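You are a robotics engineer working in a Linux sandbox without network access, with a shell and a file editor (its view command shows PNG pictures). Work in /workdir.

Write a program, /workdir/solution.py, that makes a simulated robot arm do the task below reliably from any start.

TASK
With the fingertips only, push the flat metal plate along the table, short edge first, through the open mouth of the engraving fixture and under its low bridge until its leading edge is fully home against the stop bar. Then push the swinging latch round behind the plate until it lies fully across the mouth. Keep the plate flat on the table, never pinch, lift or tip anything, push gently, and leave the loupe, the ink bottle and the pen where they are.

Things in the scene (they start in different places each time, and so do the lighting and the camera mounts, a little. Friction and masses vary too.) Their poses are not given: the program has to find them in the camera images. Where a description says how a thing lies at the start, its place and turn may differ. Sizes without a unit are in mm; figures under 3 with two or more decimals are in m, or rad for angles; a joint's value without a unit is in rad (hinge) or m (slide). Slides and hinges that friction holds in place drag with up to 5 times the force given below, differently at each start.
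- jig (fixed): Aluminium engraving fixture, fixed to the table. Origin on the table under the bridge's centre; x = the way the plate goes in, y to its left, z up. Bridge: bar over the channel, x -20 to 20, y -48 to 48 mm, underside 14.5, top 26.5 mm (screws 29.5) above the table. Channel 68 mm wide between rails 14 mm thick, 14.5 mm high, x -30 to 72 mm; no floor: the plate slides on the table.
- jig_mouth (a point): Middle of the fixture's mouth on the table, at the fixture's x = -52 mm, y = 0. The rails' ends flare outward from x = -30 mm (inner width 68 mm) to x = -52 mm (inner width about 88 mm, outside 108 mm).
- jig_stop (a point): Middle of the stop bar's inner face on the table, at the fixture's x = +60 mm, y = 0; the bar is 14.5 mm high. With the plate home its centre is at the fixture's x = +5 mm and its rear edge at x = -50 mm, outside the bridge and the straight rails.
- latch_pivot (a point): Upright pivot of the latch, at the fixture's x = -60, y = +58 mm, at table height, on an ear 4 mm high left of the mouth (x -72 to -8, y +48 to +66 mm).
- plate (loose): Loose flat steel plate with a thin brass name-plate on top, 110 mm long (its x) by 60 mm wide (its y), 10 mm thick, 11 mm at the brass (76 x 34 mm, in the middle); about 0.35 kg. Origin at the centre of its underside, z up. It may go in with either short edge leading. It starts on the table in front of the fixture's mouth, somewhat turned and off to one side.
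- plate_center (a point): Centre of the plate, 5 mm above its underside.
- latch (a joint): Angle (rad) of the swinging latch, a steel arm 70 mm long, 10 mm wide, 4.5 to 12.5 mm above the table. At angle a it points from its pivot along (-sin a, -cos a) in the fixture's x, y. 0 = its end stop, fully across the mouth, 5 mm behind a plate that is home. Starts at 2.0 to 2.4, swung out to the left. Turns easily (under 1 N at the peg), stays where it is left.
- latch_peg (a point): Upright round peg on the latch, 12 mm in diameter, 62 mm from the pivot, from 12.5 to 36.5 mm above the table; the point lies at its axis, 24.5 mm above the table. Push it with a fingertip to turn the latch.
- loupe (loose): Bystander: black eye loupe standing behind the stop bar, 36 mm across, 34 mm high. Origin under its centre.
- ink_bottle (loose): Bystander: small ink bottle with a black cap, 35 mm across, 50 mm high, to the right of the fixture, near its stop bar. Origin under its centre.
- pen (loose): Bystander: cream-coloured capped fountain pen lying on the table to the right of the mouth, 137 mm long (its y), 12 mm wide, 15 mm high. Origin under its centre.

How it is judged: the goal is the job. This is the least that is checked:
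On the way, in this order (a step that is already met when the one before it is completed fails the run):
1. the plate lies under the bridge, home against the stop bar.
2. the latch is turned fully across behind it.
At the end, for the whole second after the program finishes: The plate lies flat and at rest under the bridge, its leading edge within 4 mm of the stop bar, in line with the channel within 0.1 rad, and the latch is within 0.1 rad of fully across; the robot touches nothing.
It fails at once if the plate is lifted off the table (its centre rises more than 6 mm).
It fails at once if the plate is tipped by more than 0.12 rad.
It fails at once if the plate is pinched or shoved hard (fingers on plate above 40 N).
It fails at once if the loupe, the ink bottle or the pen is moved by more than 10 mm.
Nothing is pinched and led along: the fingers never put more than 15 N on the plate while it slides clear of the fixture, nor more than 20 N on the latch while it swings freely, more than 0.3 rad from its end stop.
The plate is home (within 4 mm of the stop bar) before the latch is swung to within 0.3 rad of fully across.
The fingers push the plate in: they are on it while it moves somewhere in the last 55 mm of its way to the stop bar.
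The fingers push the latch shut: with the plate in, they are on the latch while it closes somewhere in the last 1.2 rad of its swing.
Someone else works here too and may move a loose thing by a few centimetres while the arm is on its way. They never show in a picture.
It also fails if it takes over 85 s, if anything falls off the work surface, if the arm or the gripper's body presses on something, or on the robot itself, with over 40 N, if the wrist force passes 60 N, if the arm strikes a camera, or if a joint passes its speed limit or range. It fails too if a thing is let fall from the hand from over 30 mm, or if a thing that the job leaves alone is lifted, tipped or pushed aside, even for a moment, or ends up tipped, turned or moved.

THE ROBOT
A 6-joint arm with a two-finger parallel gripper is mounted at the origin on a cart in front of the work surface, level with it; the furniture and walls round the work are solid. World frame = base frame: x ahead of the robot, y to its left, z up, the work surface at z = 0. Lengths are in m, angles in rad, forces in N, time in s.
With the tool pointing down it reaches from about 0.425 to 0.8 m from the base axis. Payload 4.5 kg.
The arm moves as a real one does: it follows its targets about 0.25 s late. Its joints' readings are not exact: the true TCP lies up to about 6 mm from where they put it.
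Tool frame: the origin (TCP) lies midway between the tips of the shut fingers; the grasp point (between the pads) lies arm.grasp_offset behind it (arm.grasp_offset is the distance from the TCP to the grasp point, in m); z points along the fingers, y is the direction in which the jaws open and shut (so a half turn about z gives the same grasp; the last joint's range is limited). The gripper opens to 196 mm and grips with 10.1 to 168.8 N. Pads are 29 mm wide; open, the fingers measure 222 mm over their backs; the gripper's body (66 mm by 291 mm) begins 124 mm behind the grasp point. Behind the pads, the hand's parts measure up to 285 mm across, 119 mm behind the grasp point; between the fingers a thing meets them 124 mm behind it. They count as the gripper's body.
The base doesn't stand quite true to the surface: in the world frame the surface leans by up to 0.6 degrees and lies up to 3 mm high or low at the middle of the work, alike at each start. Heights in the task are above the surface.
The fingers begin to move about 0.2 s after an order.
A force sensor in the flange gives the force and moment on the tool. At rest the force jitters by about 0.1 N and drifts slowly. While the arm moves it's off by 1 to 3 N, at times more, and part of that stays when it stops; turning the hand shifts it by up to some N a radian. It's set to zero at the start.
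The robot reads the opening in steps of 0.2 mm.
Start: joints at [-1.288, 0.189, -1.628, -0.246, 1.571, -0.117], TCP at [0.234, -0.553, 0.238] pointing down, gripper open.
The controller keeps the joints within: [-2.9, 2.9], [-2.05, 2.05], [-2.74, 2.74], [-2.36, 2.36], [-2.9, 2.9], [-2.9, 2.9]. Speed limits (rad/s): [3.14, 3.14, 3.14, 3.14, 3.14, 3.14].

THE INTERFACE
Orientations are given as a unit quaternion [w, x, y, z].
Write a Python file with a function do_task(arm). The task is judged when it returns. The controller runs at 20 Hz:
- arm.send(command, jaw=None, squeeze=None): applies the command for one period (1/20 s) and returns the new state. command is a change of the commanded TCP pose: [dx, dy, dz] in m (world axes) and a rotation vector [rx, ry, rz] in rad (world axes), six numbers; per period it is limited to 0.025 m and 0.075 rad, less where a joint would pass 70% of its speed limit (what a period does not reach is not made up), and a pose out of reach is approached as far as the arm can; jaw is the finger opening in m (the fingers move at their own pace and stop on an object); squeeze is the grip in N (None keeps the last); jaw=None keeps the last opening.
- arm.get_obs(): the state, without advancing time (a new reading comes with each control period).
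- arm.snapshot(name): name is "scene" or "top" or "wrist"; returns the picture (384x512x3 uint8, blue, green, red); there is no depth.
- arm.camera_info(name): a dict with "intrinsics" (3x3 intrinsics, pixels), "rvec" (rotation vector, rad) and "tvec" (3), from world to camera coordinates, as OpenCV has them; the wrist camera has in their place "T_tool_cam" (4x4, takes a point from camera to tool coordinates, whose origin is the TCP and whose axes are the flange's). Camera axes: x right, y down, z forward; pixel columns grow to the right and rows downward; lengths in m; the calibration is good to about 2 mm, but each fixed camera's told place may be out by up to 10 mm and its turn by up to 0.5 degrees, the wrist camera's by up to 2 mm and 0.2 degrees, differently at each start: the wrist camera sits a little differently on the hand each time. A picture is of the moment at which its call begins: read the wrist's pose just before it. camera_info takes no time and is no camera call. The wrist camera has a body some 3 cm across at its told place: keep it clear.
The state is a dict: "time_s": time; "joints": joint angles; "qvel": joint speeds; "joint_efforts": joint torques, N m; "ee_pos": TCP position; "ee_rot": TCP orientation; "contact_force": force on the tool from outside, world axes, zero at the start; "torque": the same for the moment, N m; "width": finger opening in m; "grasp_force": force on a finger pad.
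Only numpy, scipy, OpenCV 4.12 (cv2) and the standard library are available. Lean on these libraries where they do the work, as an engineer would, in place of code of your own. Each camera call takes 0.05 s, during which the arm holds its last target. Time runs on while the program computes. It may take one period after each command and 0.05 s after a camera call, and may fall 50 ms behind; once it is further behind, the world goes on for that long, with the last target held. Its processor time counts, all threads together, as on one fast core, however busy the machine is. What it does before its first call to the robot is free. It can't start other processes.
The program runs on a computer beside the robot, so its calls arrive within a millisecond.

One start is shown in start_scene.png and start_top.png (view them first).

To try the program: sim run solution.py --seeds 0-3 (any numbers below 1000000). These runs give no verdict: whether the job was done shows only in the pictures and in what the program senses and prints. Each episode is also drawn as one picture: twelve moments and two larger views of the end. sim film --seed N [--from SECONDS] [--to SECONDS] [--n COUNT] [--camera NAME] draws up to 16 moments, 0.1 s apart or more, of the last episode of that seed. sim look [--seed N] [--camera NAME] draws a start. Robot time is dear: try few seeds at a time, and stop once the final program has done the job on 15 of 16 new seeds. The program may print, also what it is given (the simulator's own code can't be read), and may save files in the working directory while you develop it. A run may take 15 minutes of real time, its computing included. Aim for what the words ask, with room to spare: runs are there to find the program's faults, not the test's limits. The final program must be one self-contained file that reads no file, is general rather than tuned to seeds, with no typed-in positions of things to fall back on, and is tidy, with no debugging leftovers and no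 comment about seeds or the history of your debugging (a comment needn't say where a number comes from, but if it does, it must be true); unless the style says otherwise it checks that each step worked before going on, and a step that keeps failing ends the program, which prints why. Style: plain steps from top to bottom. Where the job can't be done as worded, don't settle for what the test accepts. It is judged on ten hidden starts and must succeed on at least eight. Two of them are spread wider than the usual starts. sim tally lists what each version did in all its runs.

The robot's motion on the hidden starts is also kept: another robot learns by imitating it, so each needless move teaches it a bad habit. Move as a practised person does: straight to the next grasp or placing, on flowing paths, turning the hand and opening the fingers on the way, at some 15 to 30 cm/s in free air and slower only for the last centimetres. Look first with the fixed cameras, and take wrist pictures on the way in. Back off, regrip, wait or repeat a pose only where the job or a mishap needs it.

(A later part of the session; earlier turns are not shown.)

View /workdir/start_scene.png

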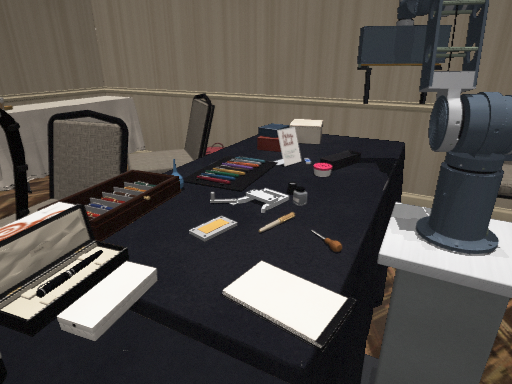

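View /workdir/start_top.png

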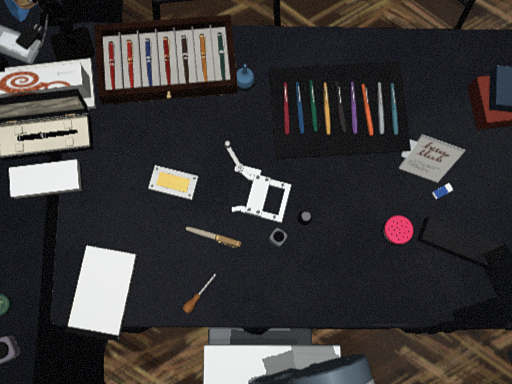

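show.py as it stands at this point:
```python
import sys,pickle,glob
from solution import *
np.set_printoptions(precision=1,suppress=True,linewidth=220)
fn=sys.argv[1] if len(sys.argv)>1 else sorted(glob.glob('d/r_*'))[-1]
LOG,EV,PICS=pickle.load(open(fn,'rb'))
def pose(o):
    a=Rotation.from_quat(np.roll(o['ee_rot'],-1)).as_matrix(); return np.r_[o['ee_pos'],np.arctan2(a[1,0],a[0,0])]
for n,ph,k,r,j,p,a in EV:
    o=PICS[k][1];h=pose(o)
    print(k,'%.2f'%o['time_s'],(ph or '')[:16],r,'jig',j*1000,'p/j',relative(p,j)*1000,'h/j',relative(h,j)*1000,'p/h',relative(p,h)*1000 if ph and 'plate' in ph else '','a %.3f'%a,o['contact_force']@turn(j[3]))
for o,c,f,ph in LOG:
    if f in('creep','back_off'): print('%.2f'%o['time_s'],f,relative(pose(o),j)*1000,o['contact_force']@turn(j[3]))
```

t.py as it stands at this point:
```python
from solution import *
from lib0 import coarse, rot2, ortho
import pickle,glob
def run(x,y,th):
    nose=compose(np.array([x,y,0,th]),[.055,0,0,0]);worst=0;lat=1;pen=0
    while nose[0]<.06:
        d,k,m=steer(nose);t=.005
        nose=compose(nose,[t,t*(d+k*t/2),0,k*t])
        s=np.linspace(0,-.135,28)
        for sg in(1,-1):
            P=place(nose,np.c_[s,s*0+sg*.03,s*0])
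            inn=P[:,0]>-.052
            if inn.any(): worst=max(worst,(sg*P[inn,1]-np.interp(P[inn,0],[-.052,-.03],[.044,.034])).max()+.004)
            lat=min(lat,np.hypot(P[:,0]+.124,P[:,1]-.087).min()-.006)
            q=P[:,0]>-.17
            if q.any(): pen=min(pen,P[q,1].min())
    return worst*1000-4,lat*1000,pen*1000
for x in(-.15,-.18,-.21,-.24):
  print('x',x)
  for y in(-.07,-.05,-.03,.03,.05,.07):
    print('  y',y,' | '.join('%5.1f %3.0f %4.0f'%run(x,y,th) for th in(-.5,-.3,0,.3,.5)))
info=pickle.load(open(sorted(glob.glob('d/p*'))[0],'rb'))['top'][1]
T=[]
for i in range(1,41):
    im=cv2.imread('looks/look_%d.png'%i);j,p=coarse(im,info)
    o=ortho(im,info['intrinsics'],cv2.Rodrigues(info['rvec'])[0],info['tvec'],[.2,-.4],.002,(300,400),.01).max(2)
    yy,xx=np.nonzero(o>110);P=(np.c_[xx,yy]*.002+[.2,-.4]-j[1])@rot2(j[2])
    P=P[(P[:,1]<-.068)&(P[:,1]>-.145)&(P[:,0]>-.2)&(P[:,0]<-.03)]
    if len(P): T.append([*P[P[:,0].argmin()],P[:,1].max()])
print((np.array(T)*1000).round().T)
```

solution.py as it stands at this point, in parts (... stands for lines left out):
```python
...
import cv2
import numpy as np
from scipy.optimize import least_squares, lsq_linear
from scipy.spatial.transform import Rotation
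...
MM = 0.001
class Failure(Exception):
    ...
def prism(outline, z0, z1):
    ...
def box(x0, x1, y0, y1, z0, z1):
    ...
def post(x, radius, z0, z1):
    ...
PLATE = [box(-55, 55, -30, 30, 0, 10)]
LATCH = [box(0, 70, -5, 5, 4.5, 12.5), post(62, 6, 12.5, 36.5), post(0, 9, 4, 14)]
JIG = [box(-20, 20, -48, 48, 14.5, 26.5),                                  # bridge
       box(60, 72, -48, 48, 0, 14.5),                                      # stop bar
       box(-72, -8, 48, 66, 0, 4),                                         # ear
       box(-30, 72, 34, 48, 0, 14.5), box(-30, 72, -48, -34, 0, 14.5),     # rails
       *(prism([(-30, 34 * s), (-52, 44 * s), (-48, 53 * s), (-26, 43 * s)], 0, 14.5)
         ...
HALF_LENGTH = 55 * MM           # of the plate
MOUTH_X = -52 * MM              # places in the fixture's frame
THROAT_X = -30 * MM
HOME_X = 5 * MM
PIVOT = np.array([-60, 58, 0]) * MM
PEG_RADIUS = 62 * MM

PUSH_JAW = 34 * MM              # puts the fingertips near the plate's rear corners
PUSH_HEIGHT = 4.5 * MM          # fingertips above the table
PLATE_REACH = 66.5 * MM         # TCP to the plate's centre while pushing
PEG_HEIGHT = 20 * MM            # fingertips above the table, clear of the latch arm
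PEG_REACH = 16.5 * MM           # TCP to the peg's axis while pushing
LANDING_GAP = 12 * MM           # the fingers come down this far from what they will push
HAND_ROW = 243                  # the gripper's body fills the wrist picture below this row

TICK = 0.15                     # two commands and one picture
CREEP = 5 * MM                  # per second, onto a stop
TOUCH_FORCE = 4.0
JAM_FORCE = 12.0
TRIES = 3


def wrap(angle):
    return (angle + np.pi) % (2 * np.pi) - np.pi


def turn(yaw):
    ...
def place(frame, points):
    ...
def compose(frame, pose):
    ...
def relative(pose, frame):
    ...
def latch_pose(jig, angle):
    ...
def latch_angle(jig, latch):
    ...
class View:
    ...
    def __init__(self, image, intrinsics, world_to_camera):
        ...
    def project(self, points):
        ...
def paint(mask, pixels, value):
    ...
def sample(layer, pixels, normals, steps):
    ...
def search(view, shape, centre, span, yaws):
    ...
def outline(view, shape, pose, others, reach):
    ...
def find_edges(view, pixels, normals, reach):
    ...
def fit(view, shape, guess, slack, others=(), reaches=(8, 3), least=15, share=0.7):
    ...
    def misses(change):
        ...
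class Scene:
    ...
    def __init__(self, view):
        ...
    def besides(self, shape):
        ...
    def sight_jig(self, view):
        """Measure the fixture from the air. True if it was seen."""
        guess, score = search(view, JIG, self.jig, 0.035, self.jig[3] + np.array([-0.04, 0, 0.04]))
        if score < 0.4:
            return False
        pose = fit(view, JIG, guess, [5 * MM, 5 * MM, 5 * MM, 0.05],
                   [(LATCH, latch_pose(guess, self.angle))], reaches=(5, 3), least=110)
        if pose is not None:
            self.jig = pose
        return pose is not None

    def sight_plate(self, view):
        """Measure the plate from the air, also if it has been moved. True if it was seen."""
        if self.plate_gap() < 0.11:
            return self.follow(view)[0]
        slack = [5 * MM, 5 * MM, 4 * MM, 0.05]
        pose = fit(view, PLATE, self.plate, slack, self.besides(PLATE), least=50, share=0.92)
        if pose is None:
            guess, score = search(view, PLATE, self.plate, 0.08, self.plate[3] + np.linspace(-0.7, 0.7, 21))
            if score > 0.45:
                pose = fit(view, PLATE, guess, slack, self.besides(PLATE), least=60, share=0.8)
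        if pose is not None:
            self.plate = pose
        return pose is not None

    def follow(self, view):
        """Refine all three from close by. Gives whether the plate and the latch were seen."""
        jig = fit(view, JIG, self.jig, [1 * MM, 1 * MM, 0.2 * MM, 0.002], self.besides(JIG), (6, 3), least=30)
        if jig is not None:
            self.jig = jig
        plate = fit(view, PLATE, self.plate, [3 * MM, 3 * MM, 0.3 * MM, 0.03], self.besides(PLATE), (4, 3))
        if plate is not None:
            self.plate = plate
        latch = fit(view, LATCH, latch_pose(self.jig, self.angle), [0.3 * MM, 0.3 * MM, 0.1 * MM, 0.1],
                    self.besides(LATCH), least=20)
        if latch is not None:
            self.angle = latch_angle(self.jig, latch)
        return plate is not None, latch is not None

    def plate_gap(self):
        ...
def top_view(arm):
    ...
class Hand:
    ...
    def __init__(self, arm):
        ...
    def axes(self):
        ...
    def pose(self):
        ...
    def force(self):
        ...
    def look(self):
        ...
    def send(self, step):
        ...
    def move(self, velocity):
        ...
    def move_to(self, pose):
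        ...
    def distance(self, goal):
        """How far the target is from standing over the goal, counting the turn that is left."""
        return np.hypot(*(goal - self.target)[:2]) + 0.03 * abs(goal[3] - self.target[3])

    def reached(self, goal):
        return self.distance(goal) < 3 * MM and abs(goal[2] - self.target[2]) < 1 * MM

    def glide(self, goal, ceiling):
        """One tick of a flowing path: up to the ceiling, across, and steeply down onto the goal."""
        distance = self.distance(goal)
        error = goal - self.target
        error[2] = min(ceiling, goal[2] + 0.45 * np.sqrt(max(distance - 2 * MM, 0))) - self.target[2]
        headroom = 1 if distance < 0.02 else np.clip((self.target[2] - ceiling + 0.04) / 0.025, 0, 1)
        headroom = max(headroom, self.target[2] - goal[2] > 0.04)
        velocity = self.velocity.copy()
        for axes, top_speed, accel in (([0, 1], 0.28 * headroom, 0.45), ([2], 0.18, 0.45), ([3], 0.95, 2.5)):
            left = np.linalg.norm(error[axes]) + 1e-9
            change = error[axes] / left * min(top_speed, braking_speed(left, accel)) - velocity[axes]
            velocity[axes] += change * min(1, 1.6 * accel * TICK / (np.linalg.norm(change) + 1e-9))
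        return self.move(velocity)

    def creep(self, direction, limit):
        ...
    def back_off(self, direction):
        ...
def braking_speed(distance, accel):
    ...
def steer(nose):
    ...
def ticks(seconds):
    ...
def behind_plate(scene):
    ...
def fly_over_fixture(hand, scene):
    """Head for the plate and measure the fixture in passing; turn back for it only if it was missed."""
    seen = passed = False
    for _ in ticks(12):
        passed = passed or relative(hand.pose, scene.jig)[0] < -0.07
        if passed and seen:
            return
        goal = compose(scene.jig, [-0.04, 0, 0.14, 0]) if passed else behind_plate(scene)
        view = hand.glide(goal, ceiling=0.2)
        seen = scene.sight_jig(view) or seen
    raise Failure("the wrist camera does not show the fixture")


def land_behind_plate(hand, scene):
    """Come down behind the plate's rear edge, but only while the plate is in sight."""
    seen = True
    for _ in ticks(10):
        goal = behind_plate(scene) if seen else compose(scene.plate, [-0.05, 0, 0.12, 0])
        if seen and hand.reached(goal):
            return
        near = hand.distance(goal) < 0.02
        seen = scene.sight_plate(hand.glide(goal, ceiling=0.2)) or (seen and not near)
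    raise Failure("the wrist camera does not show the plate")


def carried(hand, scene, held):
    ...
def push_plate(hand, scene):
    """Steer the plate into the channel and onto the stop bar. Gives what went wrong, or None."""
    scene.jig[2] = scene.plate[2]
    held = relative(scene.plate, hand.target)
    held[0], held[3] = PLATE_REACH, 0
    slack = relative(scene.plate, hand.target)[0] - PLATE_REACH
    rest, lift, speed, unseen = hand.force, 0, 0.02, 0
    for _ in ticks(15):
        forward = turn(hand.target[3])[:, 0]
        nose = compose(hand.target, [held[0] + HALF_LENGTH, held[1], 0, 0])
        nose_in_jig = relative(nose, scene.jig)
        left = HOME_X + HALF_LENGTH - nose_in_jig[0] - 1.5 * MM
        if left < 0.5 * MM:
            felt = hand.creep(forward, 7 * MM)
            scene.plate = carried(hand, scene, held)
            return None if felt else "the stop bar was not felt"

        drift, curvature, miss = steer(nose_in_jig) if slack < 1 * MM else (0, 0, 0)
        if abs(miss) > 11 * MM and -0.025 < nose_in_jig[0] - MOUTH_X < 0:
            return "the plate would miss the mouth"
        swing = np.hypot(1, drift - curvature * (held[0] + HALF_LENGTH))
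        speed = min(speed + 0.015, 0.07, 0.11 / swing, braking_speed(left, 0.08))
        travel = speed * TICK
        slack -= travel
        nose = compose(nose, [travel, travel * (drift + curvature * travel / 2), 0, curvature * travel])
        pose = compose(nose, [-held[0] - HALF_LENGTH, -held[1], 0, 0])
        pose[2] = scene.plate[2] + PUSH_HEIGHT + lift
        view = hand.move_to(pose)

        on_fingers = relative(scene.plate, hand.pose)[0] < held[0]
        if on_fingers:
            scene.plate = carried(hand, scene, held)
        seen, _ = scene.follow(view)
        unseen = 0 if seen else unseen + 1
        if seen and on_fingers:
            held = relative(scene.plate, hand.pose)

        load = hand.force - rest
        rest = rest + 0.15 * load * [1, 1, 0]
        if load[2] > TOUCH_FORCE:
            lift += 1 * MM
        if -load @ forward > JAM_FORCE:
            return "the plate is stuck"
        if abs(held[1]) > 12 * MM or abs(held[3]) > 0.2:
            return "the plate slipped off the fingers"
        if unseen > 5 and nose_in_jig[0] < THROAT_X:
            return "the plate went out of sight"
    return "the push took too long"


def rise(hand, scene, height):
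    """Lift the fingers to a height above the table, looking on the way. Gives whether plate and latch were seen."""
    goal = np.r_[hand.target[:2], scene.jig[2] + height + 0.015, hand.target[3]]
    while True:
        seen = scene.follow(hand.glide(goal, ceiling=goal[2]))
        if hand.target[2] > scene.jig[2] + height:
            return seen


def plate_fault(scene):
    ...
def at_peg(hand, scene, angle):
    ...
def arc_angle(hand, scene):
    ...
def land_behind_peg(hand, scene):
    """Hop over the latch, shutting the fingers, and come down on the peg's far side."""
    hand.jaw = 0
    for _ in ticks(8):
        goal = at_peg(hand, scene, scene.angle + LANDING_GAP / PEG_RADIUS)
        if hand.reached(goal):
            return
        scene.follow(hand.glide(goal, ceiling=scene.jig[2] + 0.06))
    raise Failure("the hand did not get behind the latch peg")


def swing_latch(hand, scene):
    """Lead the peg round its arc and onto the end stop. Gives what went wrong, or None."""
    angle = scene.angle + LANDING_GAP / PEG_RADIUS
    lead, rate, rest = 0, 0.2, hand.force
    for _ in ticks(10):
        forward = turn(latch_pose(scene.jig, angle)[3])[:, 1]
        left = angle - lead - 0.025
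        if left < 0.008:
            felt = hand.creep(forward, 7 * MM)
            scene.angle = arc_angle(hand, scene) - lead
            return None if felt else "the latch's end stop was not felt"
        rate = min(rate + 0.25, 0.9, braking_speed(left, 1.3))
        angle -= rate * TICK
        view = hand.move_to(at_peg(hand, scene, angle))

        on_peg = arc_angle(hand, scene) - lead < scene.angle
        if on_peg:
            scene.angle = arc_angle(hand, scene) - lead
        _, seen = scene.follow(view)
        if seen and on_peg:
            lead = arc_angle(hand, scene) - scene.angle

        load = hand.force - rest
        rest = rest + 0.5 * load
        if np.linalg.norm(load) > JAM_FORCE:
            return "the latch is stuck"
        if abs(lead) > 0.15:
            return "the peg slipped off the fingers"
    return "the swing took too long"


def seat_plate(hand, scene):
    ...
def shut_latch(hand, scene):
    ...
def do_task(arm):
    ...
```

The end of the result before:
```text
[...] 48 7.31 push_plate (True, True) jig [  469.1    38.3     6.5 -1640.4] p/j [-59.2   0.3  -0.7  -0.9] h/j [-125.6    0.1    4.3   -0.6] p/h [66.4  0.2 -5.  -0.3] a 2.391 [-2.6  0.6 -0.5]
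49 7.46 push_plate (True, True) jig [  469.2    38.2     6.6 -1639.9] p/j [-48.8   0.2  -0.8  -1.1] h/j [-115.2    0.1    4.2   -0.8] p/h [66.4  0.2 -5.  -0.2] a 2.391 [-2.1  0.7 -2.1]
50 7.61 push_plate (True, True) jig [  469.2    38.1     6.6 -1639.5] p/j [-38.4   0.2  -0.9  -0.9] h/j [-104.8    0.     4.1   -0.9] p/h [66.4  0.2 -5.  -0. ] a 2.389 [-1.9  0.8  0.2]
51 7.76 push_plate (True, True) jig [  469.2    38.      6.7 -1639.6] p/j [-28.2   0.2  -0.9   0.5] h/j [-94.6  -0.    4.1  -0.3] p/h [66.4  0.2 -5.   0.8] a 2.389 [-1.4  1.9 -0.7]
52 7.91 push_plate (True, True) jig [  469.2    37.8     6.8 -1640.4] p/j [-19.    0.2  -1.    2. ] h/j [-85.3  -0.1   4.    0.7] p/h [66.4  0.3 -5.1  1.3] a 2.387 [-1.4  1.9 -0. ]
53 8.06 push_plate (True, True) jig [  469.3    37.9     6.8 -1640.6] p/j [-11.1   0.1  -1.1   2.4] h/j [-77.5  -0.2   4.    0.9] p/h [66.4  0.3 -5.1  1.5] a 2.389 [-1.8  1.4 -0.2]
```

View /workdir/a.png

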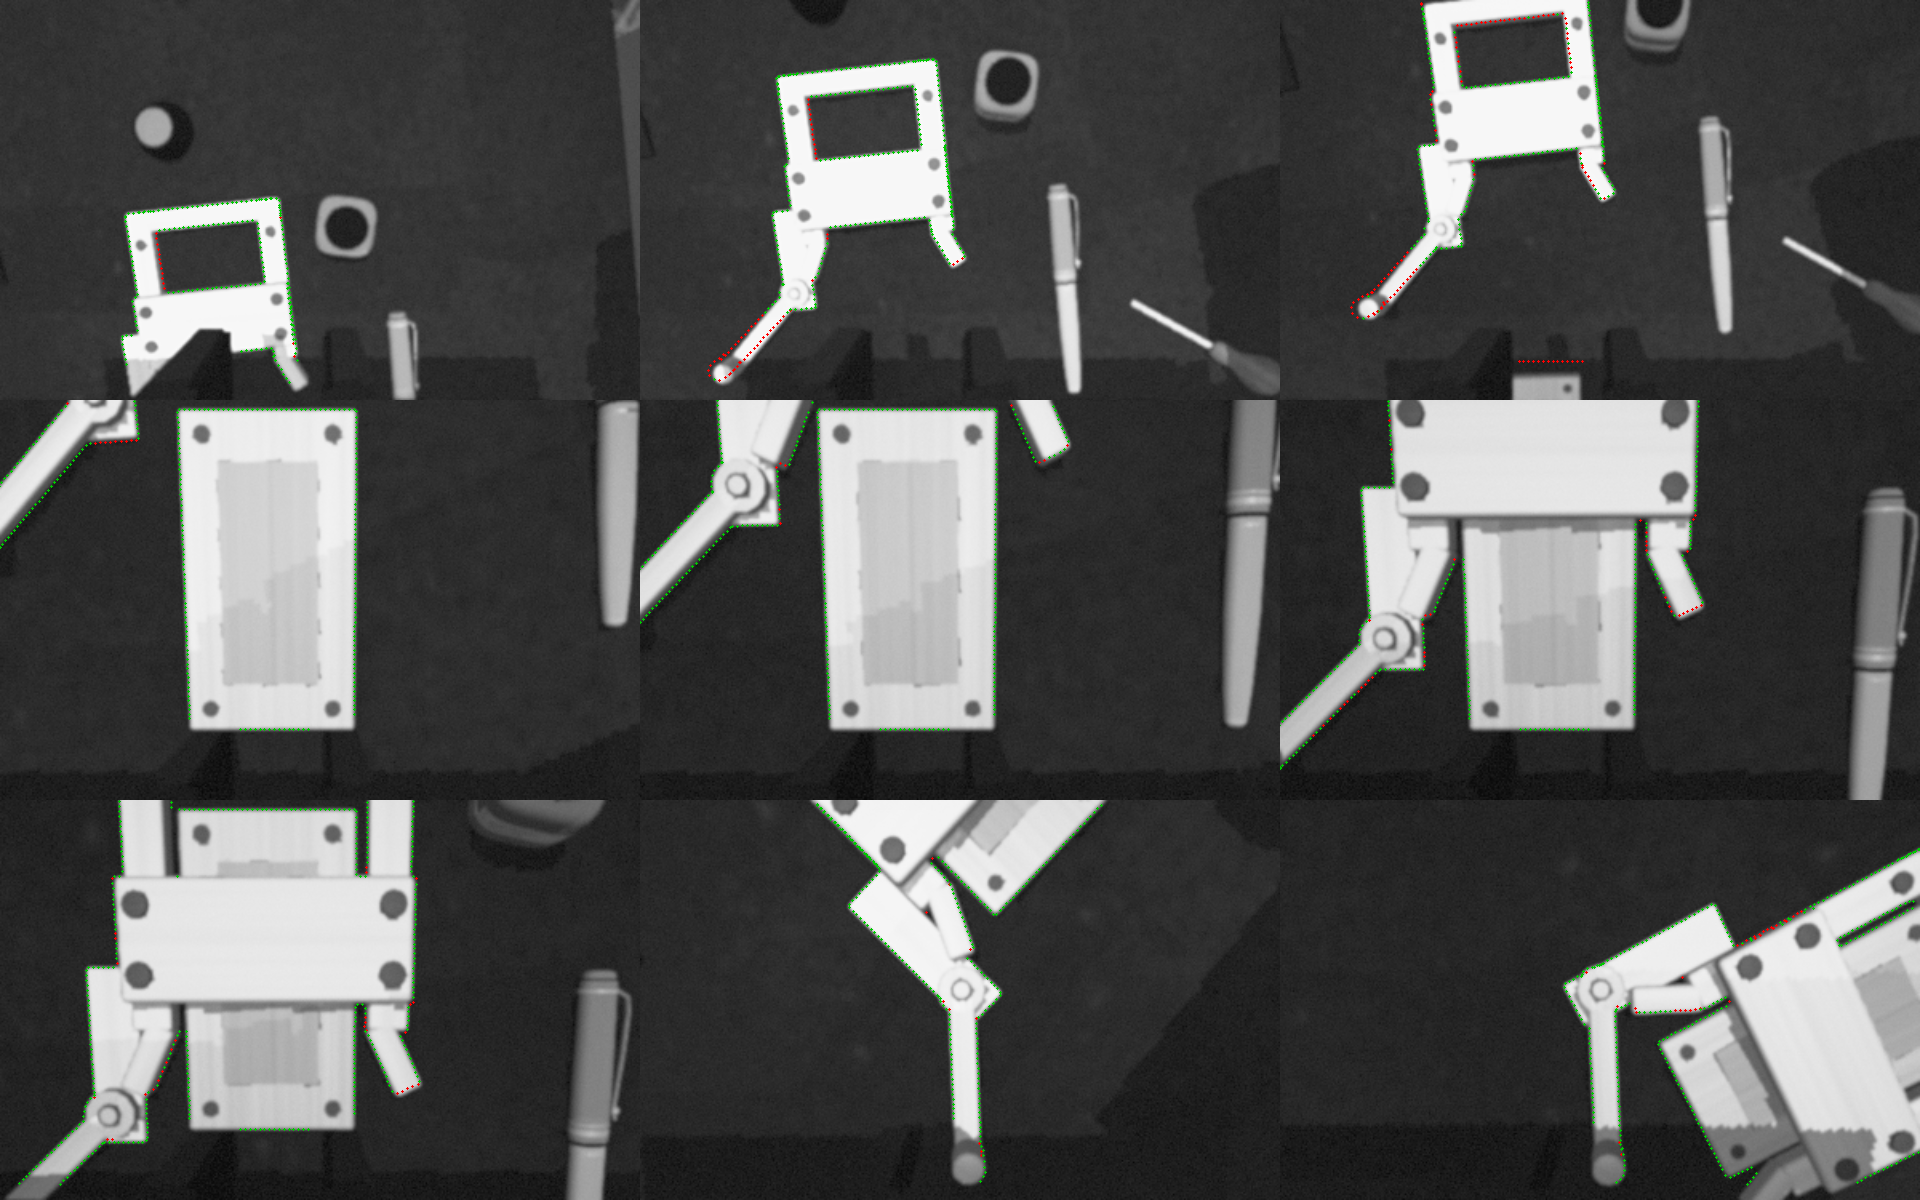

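```bash
cd /workdir; python3 - <<'E'
s=open('solution.py').read()
def rep(a,b):
    global s
    assert s.count(a)==1,a
    s=s.replace(a,b)
rep('''        """Measure the fixture from the air. True if it was seen."""''','''        """Measure the fixture and its latch from the air. True if the fixture was seen."""''')
rep('''        if pose is not None:
            self.jig = pose
        return pose is not None
''','''        if pose is not None:
            self.jig = pose
            self.sight_latch(view)
        return pose is not None

    def sight_latch(self, view):
        """Measure the latch's angle. True if it was seen."""
        pose = fit(view, LATCH, latch_pose(self.jig, self.angle), [0.3 * MM, 0.3 * MM, 0.1 * MM, 0.1],
                   self.besides(LATCH), least=20)
        if pose is not None:
            self.angle = latch_angle(self.jig, pose)
        return pose is not None
''')
rep('''        latch = fit(view, LATCH, latch_pose(self.jig, self.angle), [0.3 * MM, 0.3 * MM, 0.1 * MM, 0.1],
                    self.besides(LATCH), least=20)
        if latch is not None:
            self.angle = latch_angle(self.jig, latch)
        return plate is not None, latch is not None
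''','''        return plate is not None, self.sight_latch(view)
''')
rep('''        if self.plate_gap() < 0.11:
''','''        if self.plate_gap() < 0.11:     # partly inside the fixture
''')
rep('''    def glide(self, goal, ceiling):
        """One tick of a flowing path: up to the ceiling, across, and steeply down onto the goal."""
''','''    def glide(self, goal, table, ceiling):
        """One tick of a flowing path: up clear of the table, across below the ceiling, steeply down onto the goal."""
''')
rep("min(ceiling, goal[2]","min(table + ceiling, goal[2]")
rep('''np.clip((self.target[2] - ceiling + 0.04) / 0.025, 0, 1)
        headroom = max(headroom, self.target[2] - goal[2] > 0.04)
''','''np.clip((self.target[2] - table - 0.02) / 0.025, 0, 1)
''')
rep('''    seen = passed = False
    for _ in ticks(12):
        passed = passed or relative(hand.pose, scene.jig)[0] < -0.07
        if passed and seen:
            return
        goal = compose(scene.jig, [-0.04, 0, 0.14, 0]) if passed else behind_plate(scene)
        view = hand.glide(goal, ceiling=0.2)
        seen = scene.sight_jig(view) or seen
''','''    seen = missed = False
    for _ in ticks(12):
        along = relative(hand.pose, scene.jig)[0]
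        if seen and along < -0.02:
            return
        missed = missed or along < -0.1
        goal = compose(scene.jig, [-0.04, 0, 0.12, 0]) if missed else behind_plate(scene)
        seen = scene.sight_jig(hand.glide(goal, scene.jig[2], CRUISE_HEIGHT)) or seen
''')
rep('''    seen = True
    for _ in ticks(10):
        goal = behind_plate(scene) if seen else compose(scene.plate, [-0.05, 0, 0.12, 0])
        if seen and hand.reached(goal):
            return
        near = hand.distance(goal) < 0.02
        seen = scene.sight_plate(hand.glide(goal, ceiling=0.2)) or (seen and not near)
''','''    lost = False
    for _ in ticks(10):
        goal = compose(scene.plate, [-0.05, 0, 0.12, 0]) if lost else behind_plate(scene)
        seen = scene.sight_plate(hand.glide(goal, scene.plate[2], CRUISE_HEIGHT))
        if seen and hand.reached(behind_plate(scene)):
            return
        lost = not seen and (lost or hand.distance(goal) < 0.02)
''')
rep("hand.glide(goal, ceiling=goal[2])","hand.glide(goal, scene.jig[2], CRUISE_HEIGHT)")
rep("hand.glide(goal, ceiling=scene.jig[2] + 0.06)","hand.glide(goal, scene.jig[2], HOP_HEIGHT)")
rep('''HAND_ROW = 243 ''','''CRUISE_HEIGHT = 195 * MM
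HOP_HEIGHT = 60 * MM            # clears the peg
HAND_ROW = 243 ''')
rep('''    held = relative(scene.plate, hand.target)
    held[0], held[3] = PLATE_REACH, 0
    slack = relative(scene.plate, hand.target)[0] - PLATE_REACH
''','''    ahead, aside = relative(scene.plate, hand.target)[:2]
    run_up = ahead - PLATE_REACH
    held = np.array([PLATE_REACH, aside, -PUSH_HEIGHT, 0])      # the plate's pose in the hand's frame
''')
rep("if slack < 1 * MM","if run_up < 1 * MM")
rep("slack -= travel","run_up -= travel")
rep('''        rest = rest + 0.15 * load * [1, 1, 0]
        if load[2] > TOUCH_FORCE:
            lift += 1 * MM
''','''        rest = rest + 0.15 * load
        if load[2] > TABLE_FORCE:
            lift = min(lift + 1 * MM, 3 * MM)
''')
rep('''TOUCH_FORCE = 4.0
JAM_FORCE = 12.0
''','''TOUCH_FORCE = 4.0               # a stop has been met
TABLE_FORCE = 6.0               # the fingertips brush the table
JAM_FORCE = 12.0                # something is in the way
''')
rep("unseen > 5","unseen > 2")
rep('''    lead, rate, rest = 0, 0.2, hand.force
''','''    lead = 0        # how far the latch is seen to run ahead of arc_angle
    rate, rest = 0.2, hand.force
''')
rep('''        seen, _ = scene.follow(view)
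        unseen = 0 if seen else unseen + 1
        if seen and on_fingers:
            held = relative(scene.plate, hand.pose)
''','''        seen, _ = scene.follow(view)
        unseen = 0 if seen else unseen + 1
        if seen and relative(scene.plate, hand.pose)[0] < PLATE_REACH + 3 * MM:
            held = relative(scene.plate, hand.pose)
''')
rep('''        on_fingers = relative(scene.plate, hand.pose)[0] < held[0]
        if on_fingers:
''','''        if relative(scene.plate, hand.pose)[0] < held[0]:
''')
open('solution.py','w').write(s)
E
cat > t.py <<'E'
from solution import *
import pickle,glob
info=pickle.load(open(sorted(glob.glob('d/p*'))[0],'rb'))['top'][1]
for i in range(1,41):
    v=View(cv2.imread('looks/look_%d.png'%i),info['intrinsics'],np.c_[cv2.Rodrigues(info['rvec'])[0],info['tvec']])
    s=Scene(v);a=search(v,JIG,[.55,0,0],.28,np.arange(-np.pi,np.pi,.1))[1];b=search(v,PLATE,s.plate,.01,[s.plate[3]])[1]
    print('%d %.2f %.2f %.2f %.2f'%(i+9,a,b,s.jig[3],s.angle),(relative(s.plate,s.jig)*1000).round(),end=' | ' if i%2 else '\n')
E
python3 t.py
cat > stress.py <<'E'

_S=Scene
def _shove(arm,side,lever,dist):
    sc=_S(top_view(arm)); keep=(sc.jig.copy(),sc.plate.copy(),sc.angle); h=Hand(arm); home=h.target.copy(); h.jaw=0
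    for _ in ticks(8):
        g=compose(sc.plate,[lever,-side*.056,.006,0])
        if h.reached(g): break
        sc.sight_plate(h.glide(g,sc.plate[2],.195))
    for _ in range(3): h.move(np.zeros(4))
    for _ in range(int((dist+.016)/.006)): h.move(np.r_[turn(h.target[3])[:,1]*side*.04,0])
    for _ in range(2): h.move(np.r_[turn(h.target[3])[:,1]*-side*.03,0])
    for _ in range(3): h.move(np.r_[0,0,.1,0])
    g=np.r_[.36,-.36,.2,home[3]]
    while not h.reached(g): h.glide(g,0,.2)
    for _ in range(4): h.move(np.zeros(4))
    return keep
_do2=do_task
def do_task(arm):
    global top_view
    im=arm.snapshot('top'); tv=top_view(arm); sc=_S(tv); r=relative(sc.plate,sc.jig)
    _shove(arm,1 if r[1]>0 else -1,.004,.033)
    top_view=lambda a: (a.snapshot('top'),tv)[1]
    LOG.clear();EV.clear();PICS.clear()
    _do2(arm)
E
cat solution.py harness.py > dev.py; cat dev.py stress.py > dev2.py; sim run dev2.py --seeds 42,22,35,38 | grep -v printed
```

```text
10 0.81 0.93 -1.80 2.20 [-208.  -20.    0.  240.] | 11 0.85 0.92 -1.86 2.40 [-226.   22.    0. -240.]
12 0.88 0.94 -1.84 2.40 [-213.  -16.    0. -240.] | 13 0.85 0.93 -1.74 2.40 [-231.   21.    0. -300.]
14 0.81 0.95 -1.50 2.20 [-207.    2.    0.  120.] | 15 0.88 0.94 -1.86 2.16 [-211.  -21.    0. -120.]
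16 0.87 0.94 -1.74 2.04 [-203.  -23.    0.  240.] | 17 0.84 0.91 -1.70 2.32 [-227.   -6.    0.   60.]
18 0.89 0.97 -1.84 2.20 [-189.    1.    0.   60.] | 19 0.88 0.95 -1.84 2.20 [-214.    7.    0.    0.]
20 0.88 0.92 -1.64 2.36 [-214.  -17.    0.  300.] | 21 0.89 0.97 -1.86 2.40 [-203.   21.    0. -240.]
22 0.87 0.96 -1.62 2.08 [-209.   23.    0.  180.] | 23 0.88 0.95 -1.86 2.28 [-204.   15.    0. -180.]
24 0.83 0.94 -1.68 2.36 [-210.   -1.    0. -240.] | 25 0.86 0.95 -1.76 2.08 [-229.  -20.    0.  180.]
26 0.84 0.94 -1.58 2.32 [-198.    3.    0. -240.] | 27 0.87 0.96 -1.78 2.16 [-191.    9.    0. -180.]
28 0.86 0.90 -1.84 2.20 [-231.   -8.    0.  240.] | 29 0.85 0.94 -1.78 2.04 [-225.  -24.    0.  -60.]
30 0.89 0.94 -1.66 2.20 [-199.   14.    0. -240.] | 31 0.82 0.95 -1.70 2.44 [-202.  -25.    0. -180.]
32 0.88 0.92 -1.74 2.40 [-203.   21.    0.   60.] | 33 0.87 0.94 -1.78 2.12 [-208.  -10.    0.   60.]
34 0.84 0.94 -1.60 2.24 [-213.   10.    0.  240.] | 35 0.82 0.95 -1.50 2.40 [-227.  -25.    0.  240.]
36 0.85 0.97 -1.72 2.12 [-204.   -5.    0.  240.] | 37 0.85 0.93 -1.60 2.16 [-220.    0.    0. -300.]
38 0.85 0.95 -1.62 2.24 [-196.  -24.    0.    0.] | 39 0.88 0.94 -1.74 2.40 [-207.   12.    0. -180.]
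40 0.85 0.96 -1.86 2.28 [-205.   20.    0. -120.] | 41 0.77 0.94 -1.54 2.20 [-198.   -6.    0.   60.]
42 0.86 0.96 -1.62 2.08 [-229.   22.    0.  180.] | 43 0.85 0.93 -1.52 2.20 [-208.  -13.    0. -180.]
44 0.83 0.93 -1.48 2.36 [-224.   15.    0. -120.] | 45 0.86 0.96 -1.54 2.20 [-210.   10.    0.   60.]
46 0.84 0.93 -1.62 2.24 [-196.  -24.    0.  180.] | 47 0.84 0.91 -1.82 2.20 [-193.  -14.    0.  240.]
48 0.84 0.98 -1.58 2.36 [-203.   13.    0.    0.] | 49 0.85 0.93 -1.66 2.24 [-203.  -24.    0.  300.]
seed 42: ran (24.63 s, 0.33 s of it while the program computed)
  peaks (forces smoothed over 0.04 s; joint_speed as a share of its limit): {'wrist_N': 6.23, 'joint_speed': 0.34}
    Done: plate -0.7 mm from the stop bar, latch at -0.003 rad.
    /workdir/d/r_218371_1990.pkl
    top rel [-227.7   22.4    0.   180. ] wrist rel [-234.4   48.6   -5.2  178.8] jig [  478.1   -68.7     9.7 -1597.6]
    push_plate n 74 max jump 6.2 fz -2.4 2.2
    swing_latch n 59 max jump 5.2 fz -1.9 1.9
    j6 max 2.19 j3 min -2.39
seed 22: ran (24.72 s, 0.32 s of it while the program computed)
  peaks (forces smoothed over 0.04 s; joint_speed as a share of its limit): {'wrist_N': 6.42, 'joint_speed': 0.34}
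    Done: plate -0.3 mm from the stop bar, latch at -0.006 rad.
    /workdir/d/r_218371_1993.pkl
    top rel [-213.4   17.9    0.   180. ] wrist rel [-219.3   48.2   -1.2  200.2] jig [  497.6   -25.4     7.5 -1613.3]
    push_plate n 73 max jump 5.6 fz -1.8 2.4
    swing_latch n 58 max jump 5.9 fz -1.8 2.2
    j6 max 2.25 j3 min -2.32
seed 35: ran (26.7 s, 0.35 s of it while the program computed)
  peaks (forces smoothed over 0.04 s; joint_speed as a share of its limit): {'wrist_N': 6.4, 'joint_speed': 0.33}
    Done: plate -0.3 mm from the stop bar, latch at -0.005 rad.
    /workdir/d/r_218355_1994.pkl
    top rel [-227.  -22.    0.  240.] wrist rel [-219.9  -59.1   -1.8  251.2] jig [  501.5    51.1     7.  -1498.7]
    push_plate n 74 max jump 5.7 fz -2.3 2.6
    swing_latch n 63 max jump 5.7 fz -1.5 2.2
    j6 max 2.55 j3 min -2.30
seed 38: ran (25.65 s, 0.35 s of it while the program computed)
  peaks (forces smoothed over 0.04 s; joint_speed as a share of its limit): {'wrist_N': 7.4, 'joint_speed': 0.4}
    Done: plate -0.9 mm from the stop bar, latch at -0.008 rad.
    /workdir/d/r_218355_1995.pkl
    top rel [-193.8  -23.7    0.     0. ] wrist rel [-194.4  -58.5   -4.3   -1.9] jig [  513.3    42.1    10.1 -1625. ]
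    push_plate n 69 max jump 5.5 fz -2.2 2.3
    swing_latch n 62 max jump 7.3 fz -3.7 1.6
    j6 max 2.51 j3 min -2.29
seed 22 drawn, picture: /workdir/pics/film_26_22.png
seed 35 drawn, picture: /workdir/pics/film_26_35.png
seed 38 drawn, picture: /workdir/pics/film_26_38.png
seed 42 drawn, picture: /workdir/pics/film_26_42.png
4 run
```

```bash
cd /workdir; python3 show.py d/r_218371_1993.pkl | grep -e push_plate -e land_behind_pl | cut -c1-200; sim film --seed 38 --from 12 --to 24.5 --n 16 --camera wrist
```

View /workdir/pics/film_26_38.png

```text
13 11.44 land_behind_plat False jig [  497.6   -25.4     7.5 -1613.3] p/j [-208.4   14.8   -7.5  171.8] h/j [-87.1 -35.6 193.9 171.4] p/h [-110.9   70.3 -201.3    0.3] a 2.017 [ 0.8  0.5 -0.7]
14 11.59 land_behind_plat False jig [  497.6   -25.4     7.5 -1613.3] p/j [-208.4   14.8   -7.5  171.8] h/j [-128.2  -27.5  188.8  171.4] p/h [ -71.8   55.3 -196.2    0.3] a 2.017 [-0.1 -0.6 -0.9]
15 11.74 land_behind_plat False jig [  497.6   -25.4     7.5 -1613.3] p/j [-208.4   14.8   -7.5  171.8] h/j [-169.2  -19.1  176.1  171.4] p/h [ -32.8   40.1 -183.5    0.3] a 2.017 [-0.2 -0.1  0.7]
16 11.89 land_behind_plat True jig [  497.6   -25.4     7.5 -1613.3] p/j [-219.4   50.4   -4.9  200. ] h/j [-207.8  -11.5  157.3  171.5] p/h [  -0.9   63.  -162.2   28.5] a 2.017 [ 0.6 -0.3  3.3]
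17 12.04 land_behind_plat True jig [  497.6   -25.4     7.5 -1613.3] p/j [-219.1   49.4   -1.5  199.8] h/j [-240.    -5.1  134.3  172.4] p/h [  30.    50.1 -135.8   27.4] a 2.017 [-1.4 -1.7 -0.1]
18 12.19 land_behind_plat True jig [  497.6   -25.4     7.5 -1613.3] p/j [-219.2   48.3    3.9  201.1] h/j [-264.3    6.6  115.   183.7] p/h [  52.    32.8 -111.1   17.3] a 2.017 [-1.5 -1.1  1.2]
19 12.34 land_behind_plat True jig [  497.6   -25.4     7.5 -1613.3] p/j [-219.3   48.5   -0.1  201.2] h/j [-280.8   19.9   95.3  192.9] p/h [ 65.8  16.3 -95.4   8.3] a 2.017 [-0.  -1.4  0. ]
20 12.49 land_behind_plat True jig [  497.6   -25.4     7.5 -1613.3] p/j [-219.5   48.4   -0.9  200.2] h/j [-289.8   28.2   71.7  197.6] p/h [ 72.9   6.  -72.6   2.6] a 2.017 [ 0.7 -2.8  1.6]
21 12.64 land_behind_plat True jig [  497.6   -25.4     7.5 -1613.3] p/j [-219.4   48.3   -1.2  201.6] h/j [-293.9   32.5   46.7  199.6] p/h [ 76.1   0.7 -48.    2. ] a 2.017 [-0.2  0.4  0.7]
22 12.79 land_behind_plat True jig [  497.6   -25.4     7.5 -1613.3] p/j [-219.3   48.2   -1.2  200.2] h/j [-295.2   33.5   25.2  199.9] p/h [ 77.4  -0.7 -26.4   0.3] a 2.017 [ 0.  -0.4 -0.7]
23 12.94 push_plate (True, False) jig [  497.6   -25.4     6.3 -1613.3] p/j [-219.3   48.1   -0.   200.6] h/j [-295.6   33.4   13.5  200.2] p/h [ 77.7  -0.7 -13.5   0.4] a 2.017 [ 0.5 -0.4 -0.6]
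24 13.09 push_plate (True, False) jig [  497.6   -25.4     6.3 -1613.3] p/j [-219.4   48.1   -0.   200.6] h/j [-293.9   33.3    7.8  201.2] p/h [75.9 -0.4 -7.8 -0.6] a 2.017 [-0.9 -1.3 -0.1]
25 13.24 push_plate (True, False) jig [  497.6   -25.4     6.3 -1613.3] p/j [-219.3   48.1   -0.   200.3] h/j [-288.6   34.7    5.7  198.1] p/h [70.6 -0.5 -5.8  2.2] a 2.017 [-0.  -0.7  0.6]
26 13.39 push_plate (True, False) jig [  497.6   -25.4     6.3 -1613.3] p/j [-215.8   49.    -0.1  127.7] h/j [-282.5   42.6    4.9  128.6] p/h [66.9 -2.1 -4.9 -0.8] a 2.017 [-1.4 -2.1 -0.1]
27 13.54 push_plate (True, False) jig [  497.6   -25.4     6.3 -1613.3] p/j [-207.8   53.4   -0.1   16.3] h/j [-274.8   54.5    4.7   15.5] p/h [66.9 -2.1 -4.8  0.8] a 2.017 [-1.3 -1.6  0.4]
28 13.69 push_plate (True, False) jig [  497.6   -25.4     6.3 -1613.3] p/j [-198.2   56.7   -0.1 -105.1] h/j [-264.5   65.9    4.6 -106.3] p/h [66.9 -2.1 -4.7  1.2] a 2.017 [-3.5 -0.1  0.7]
29 13.84 push_plate (True, False) jig [  497.6   -25.4     6.3 -1613.3] p/j [-187.7   57.9   -0.1 -210.7] h/j [-252.7   74.1    4.5 -212. ] p/h [66.9 -2.1 -4.7  1.3] a 2.017 [-4.1 -0.8 -0.1]
30 13.99 push_plate (True, False) jig [  497.6   -25.4     6.3 -1613.3] p/j [-177.4   57.1   -0.2 -289.9] h/j [-240.9   78.4    4.1 -291.8] p/h [66.9 -2.1 -4.3  1.9] a 2.017 [-2.4  0.8  0.7]
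31 14.14 push_plate (True, False) jig [  497.6   -25.4     6.3 -1613.3] p/j [-167.1   53.9   -0.2 -343.5] h/j [-229.6   78.6    3.6 -345.4] p/h [67.1 -2.1 -3.8  1.9] a 2.017 [-2.5 -0.2  0.3]
32 14.29 push_plate (True, False) jig [  497.6   -25.4     6.3 -1613.3] p/j [-157.7   49.8   -0.3 -372.6] h/j [-219.2   76.2    3.8 -374.7] p/h [66.9 -2.1 -4.2  2. ] a 2.017 [-2.3 -0.9 -1.8]
33 14.44 push_plate (True, False) jig [  497.6   -25.4     6.3 -1613.3] p/j [-148.5   44.6   -0.4 -382.7] h/j [-209.8   71.6    4.1 -384.3] p/h [66.9 -2.  -4.5  1.6] a 2.017 [-2.4  0.9 -0.4]
34 14.59 push_plate (True, False) jig [  497.6   -25.4     6.3 -1613.3] p/j [-139.6   38.8   -0.4 -373.7] h/j [-201.1   65.2    4.2 -375.4] p/h [66.9 -2.  -4.6  1.7] a 2.017 [-2.6 -0.1 -0.3]
35 14.74 push_plate (True, False) jig [  497.6   -25.4     6.3 -1613.3] p/j [-130.8   32.5   -0.5 -350.1] h/j [-192.9   57.4    4.2 -351.6] p/h [66.9 -2.  -4.6  1.5] a 2.017 [-2.1 -1.  -1. ]
36 14.89 push_plate (True, False) jig [  497.6   -25.4     6.3 -1613.3] p/j [-122.    25.8   -0.5 -311.8] h/j [-185.    48.2    4.2 -312.8] p/h [66.8 -2.  -4.7  1. ] a 2.017 [-1.8 -1.3 -1.1]
37 15.04 push_plate (True, True) jig [  497.5   -23.3     6.3 -1613.2] p/j [-111.1   19.    -0.6 -254.7] h/j [-175.2   37.9    4.2 -255.8] p/h [66.8 -2.  -4.8  1.1] a 2.019 [-2.6 -0.5 -1.1]
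38 15.19 push_plate (True, True) jig [  497.3   -23.1     6.3 -1613.6] p/j [-101.6   12.3   -0.6 -176.6] h/j [-167.    26.1    4.2 -177.3] p/h [66.8 -2.  -4.8  0.7] a 2.022 [-1.8  1.1  0.5]
39 15.34 push_plate (True, True) jig [  497.1   -22.5     6.2 -1614.9] p/j [-91.3   6.5  -0.7 -92.4] h/j [-157.6   14.6    4.2  -93.2] p/h [66.8 -2.  -4.8  0.7] a 2.024 [-3.  -1.6  0.6]
40 15.49 push_plate (True, True) jig [  496.9   -22.8     6.3 -1615.8] p/j [-81.4   2.8  -0.8 -35.1] h/j [-148.1    7.1    4.   -35.8] p/h [66.8 -2.  -4.9  0.7] a 2.022 [-1.8 -1.   0.6]
41 15.64 push_plate (True, True) jig [  496.8   -23.1     6.3 -1615.3] p/j [-71.3   1.2  -0.9 -12.2] h/j [-138.3    4.     3.9  -13.2] p/h [67.  -2.  -4.8  1. ] a 2.022 [-1.8 -2.4  1. ]
42 15.79 push_plate (True, True) jig [  496.8   -23.3     6.3 -1616.2] p/j [-61.1   0.4  -0.8  -2.7] h/j [-128.1    2.7    3.8   -3.6] p/h [67.  -2.  -4.7  0.9] a 2.021 [-1.5 -1.   1.5]
43 15.94 push_plate (True, True) jig [  496.9   -23.4     6.2 -1617.1] p/j [-50.6   0.1  -0.7   1.1] h/j [-117.6    2.1    3.9    0.1] p/h [67.  -2.  -4.6  0.9] a 2.020 [-1.3 -0.9  1.1]
44 16.09 push_plate (True, True) jig [  496.9   -23.5     6.  -1617.1] p/j [-40.2   0.   -0.5   1.9] h/j [-107.2    1.9    4.     0.4] p/h [67.  -1.9 -4.6  1.4] a 2.022 [-2.  -1.   1.3]
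45 16.24 push_plate (True, True) jig [  497.    -23.8     5.8 -1616.8] p/j [-30.2  -0.1  -0.4   0.7] h/j [-97.1   1.9   4.1  -0.4] p/h [66.8 -1.9 -4.6  1.1] a 2.020 [-0.4  0.   0.3]
46 16.39 push_plate (True, True) jig [  497.    -23.8     5.7 -1616.3] p/j [-20.7  -0.1  -0.4  -0.2] h/j [-87.5   1.9   4.2  -0.8] p/h [66.8 -1.9 -4.7  0.6] a 2.020 [-1.7 -0.4  0.2]
47 16.54 push_plate (True, True) jig [  497.1   -24.      5.6 -1616.2] p/j [-12.7  -0.1  -0.4   0.2] h/j [-79.5   1.9   4.3  -0.7] p/h [66.8 -2.  -4.7  0.9] a 2.021 [-1.9 -0.6  0.7]
48 16.69 push_plate (True, False) jig [  497.1   -24.      5.6 -1616. ] p/j [-6.2 -0.1 -0.5  0.2] h/j [-73.    1.9   4.3  -0.5] p/h [66.8 -2.  -4.8  0.7] a 2.021 [-1.5 -0.7  0.9]
49 16.84 push_plate (True, False) jig [  497.1   -24.1     5.5 -1616. ] p/j [-1.5 -0.1 -0.6  0.7] h/j [-68.4   1.8   4.2  -0.3] p/h [66.9 -2.  -4.8  0.9] a 2.021 [-1.8 -1.4  1.1]
picture: /workdir/pics/part_0_38.png
```

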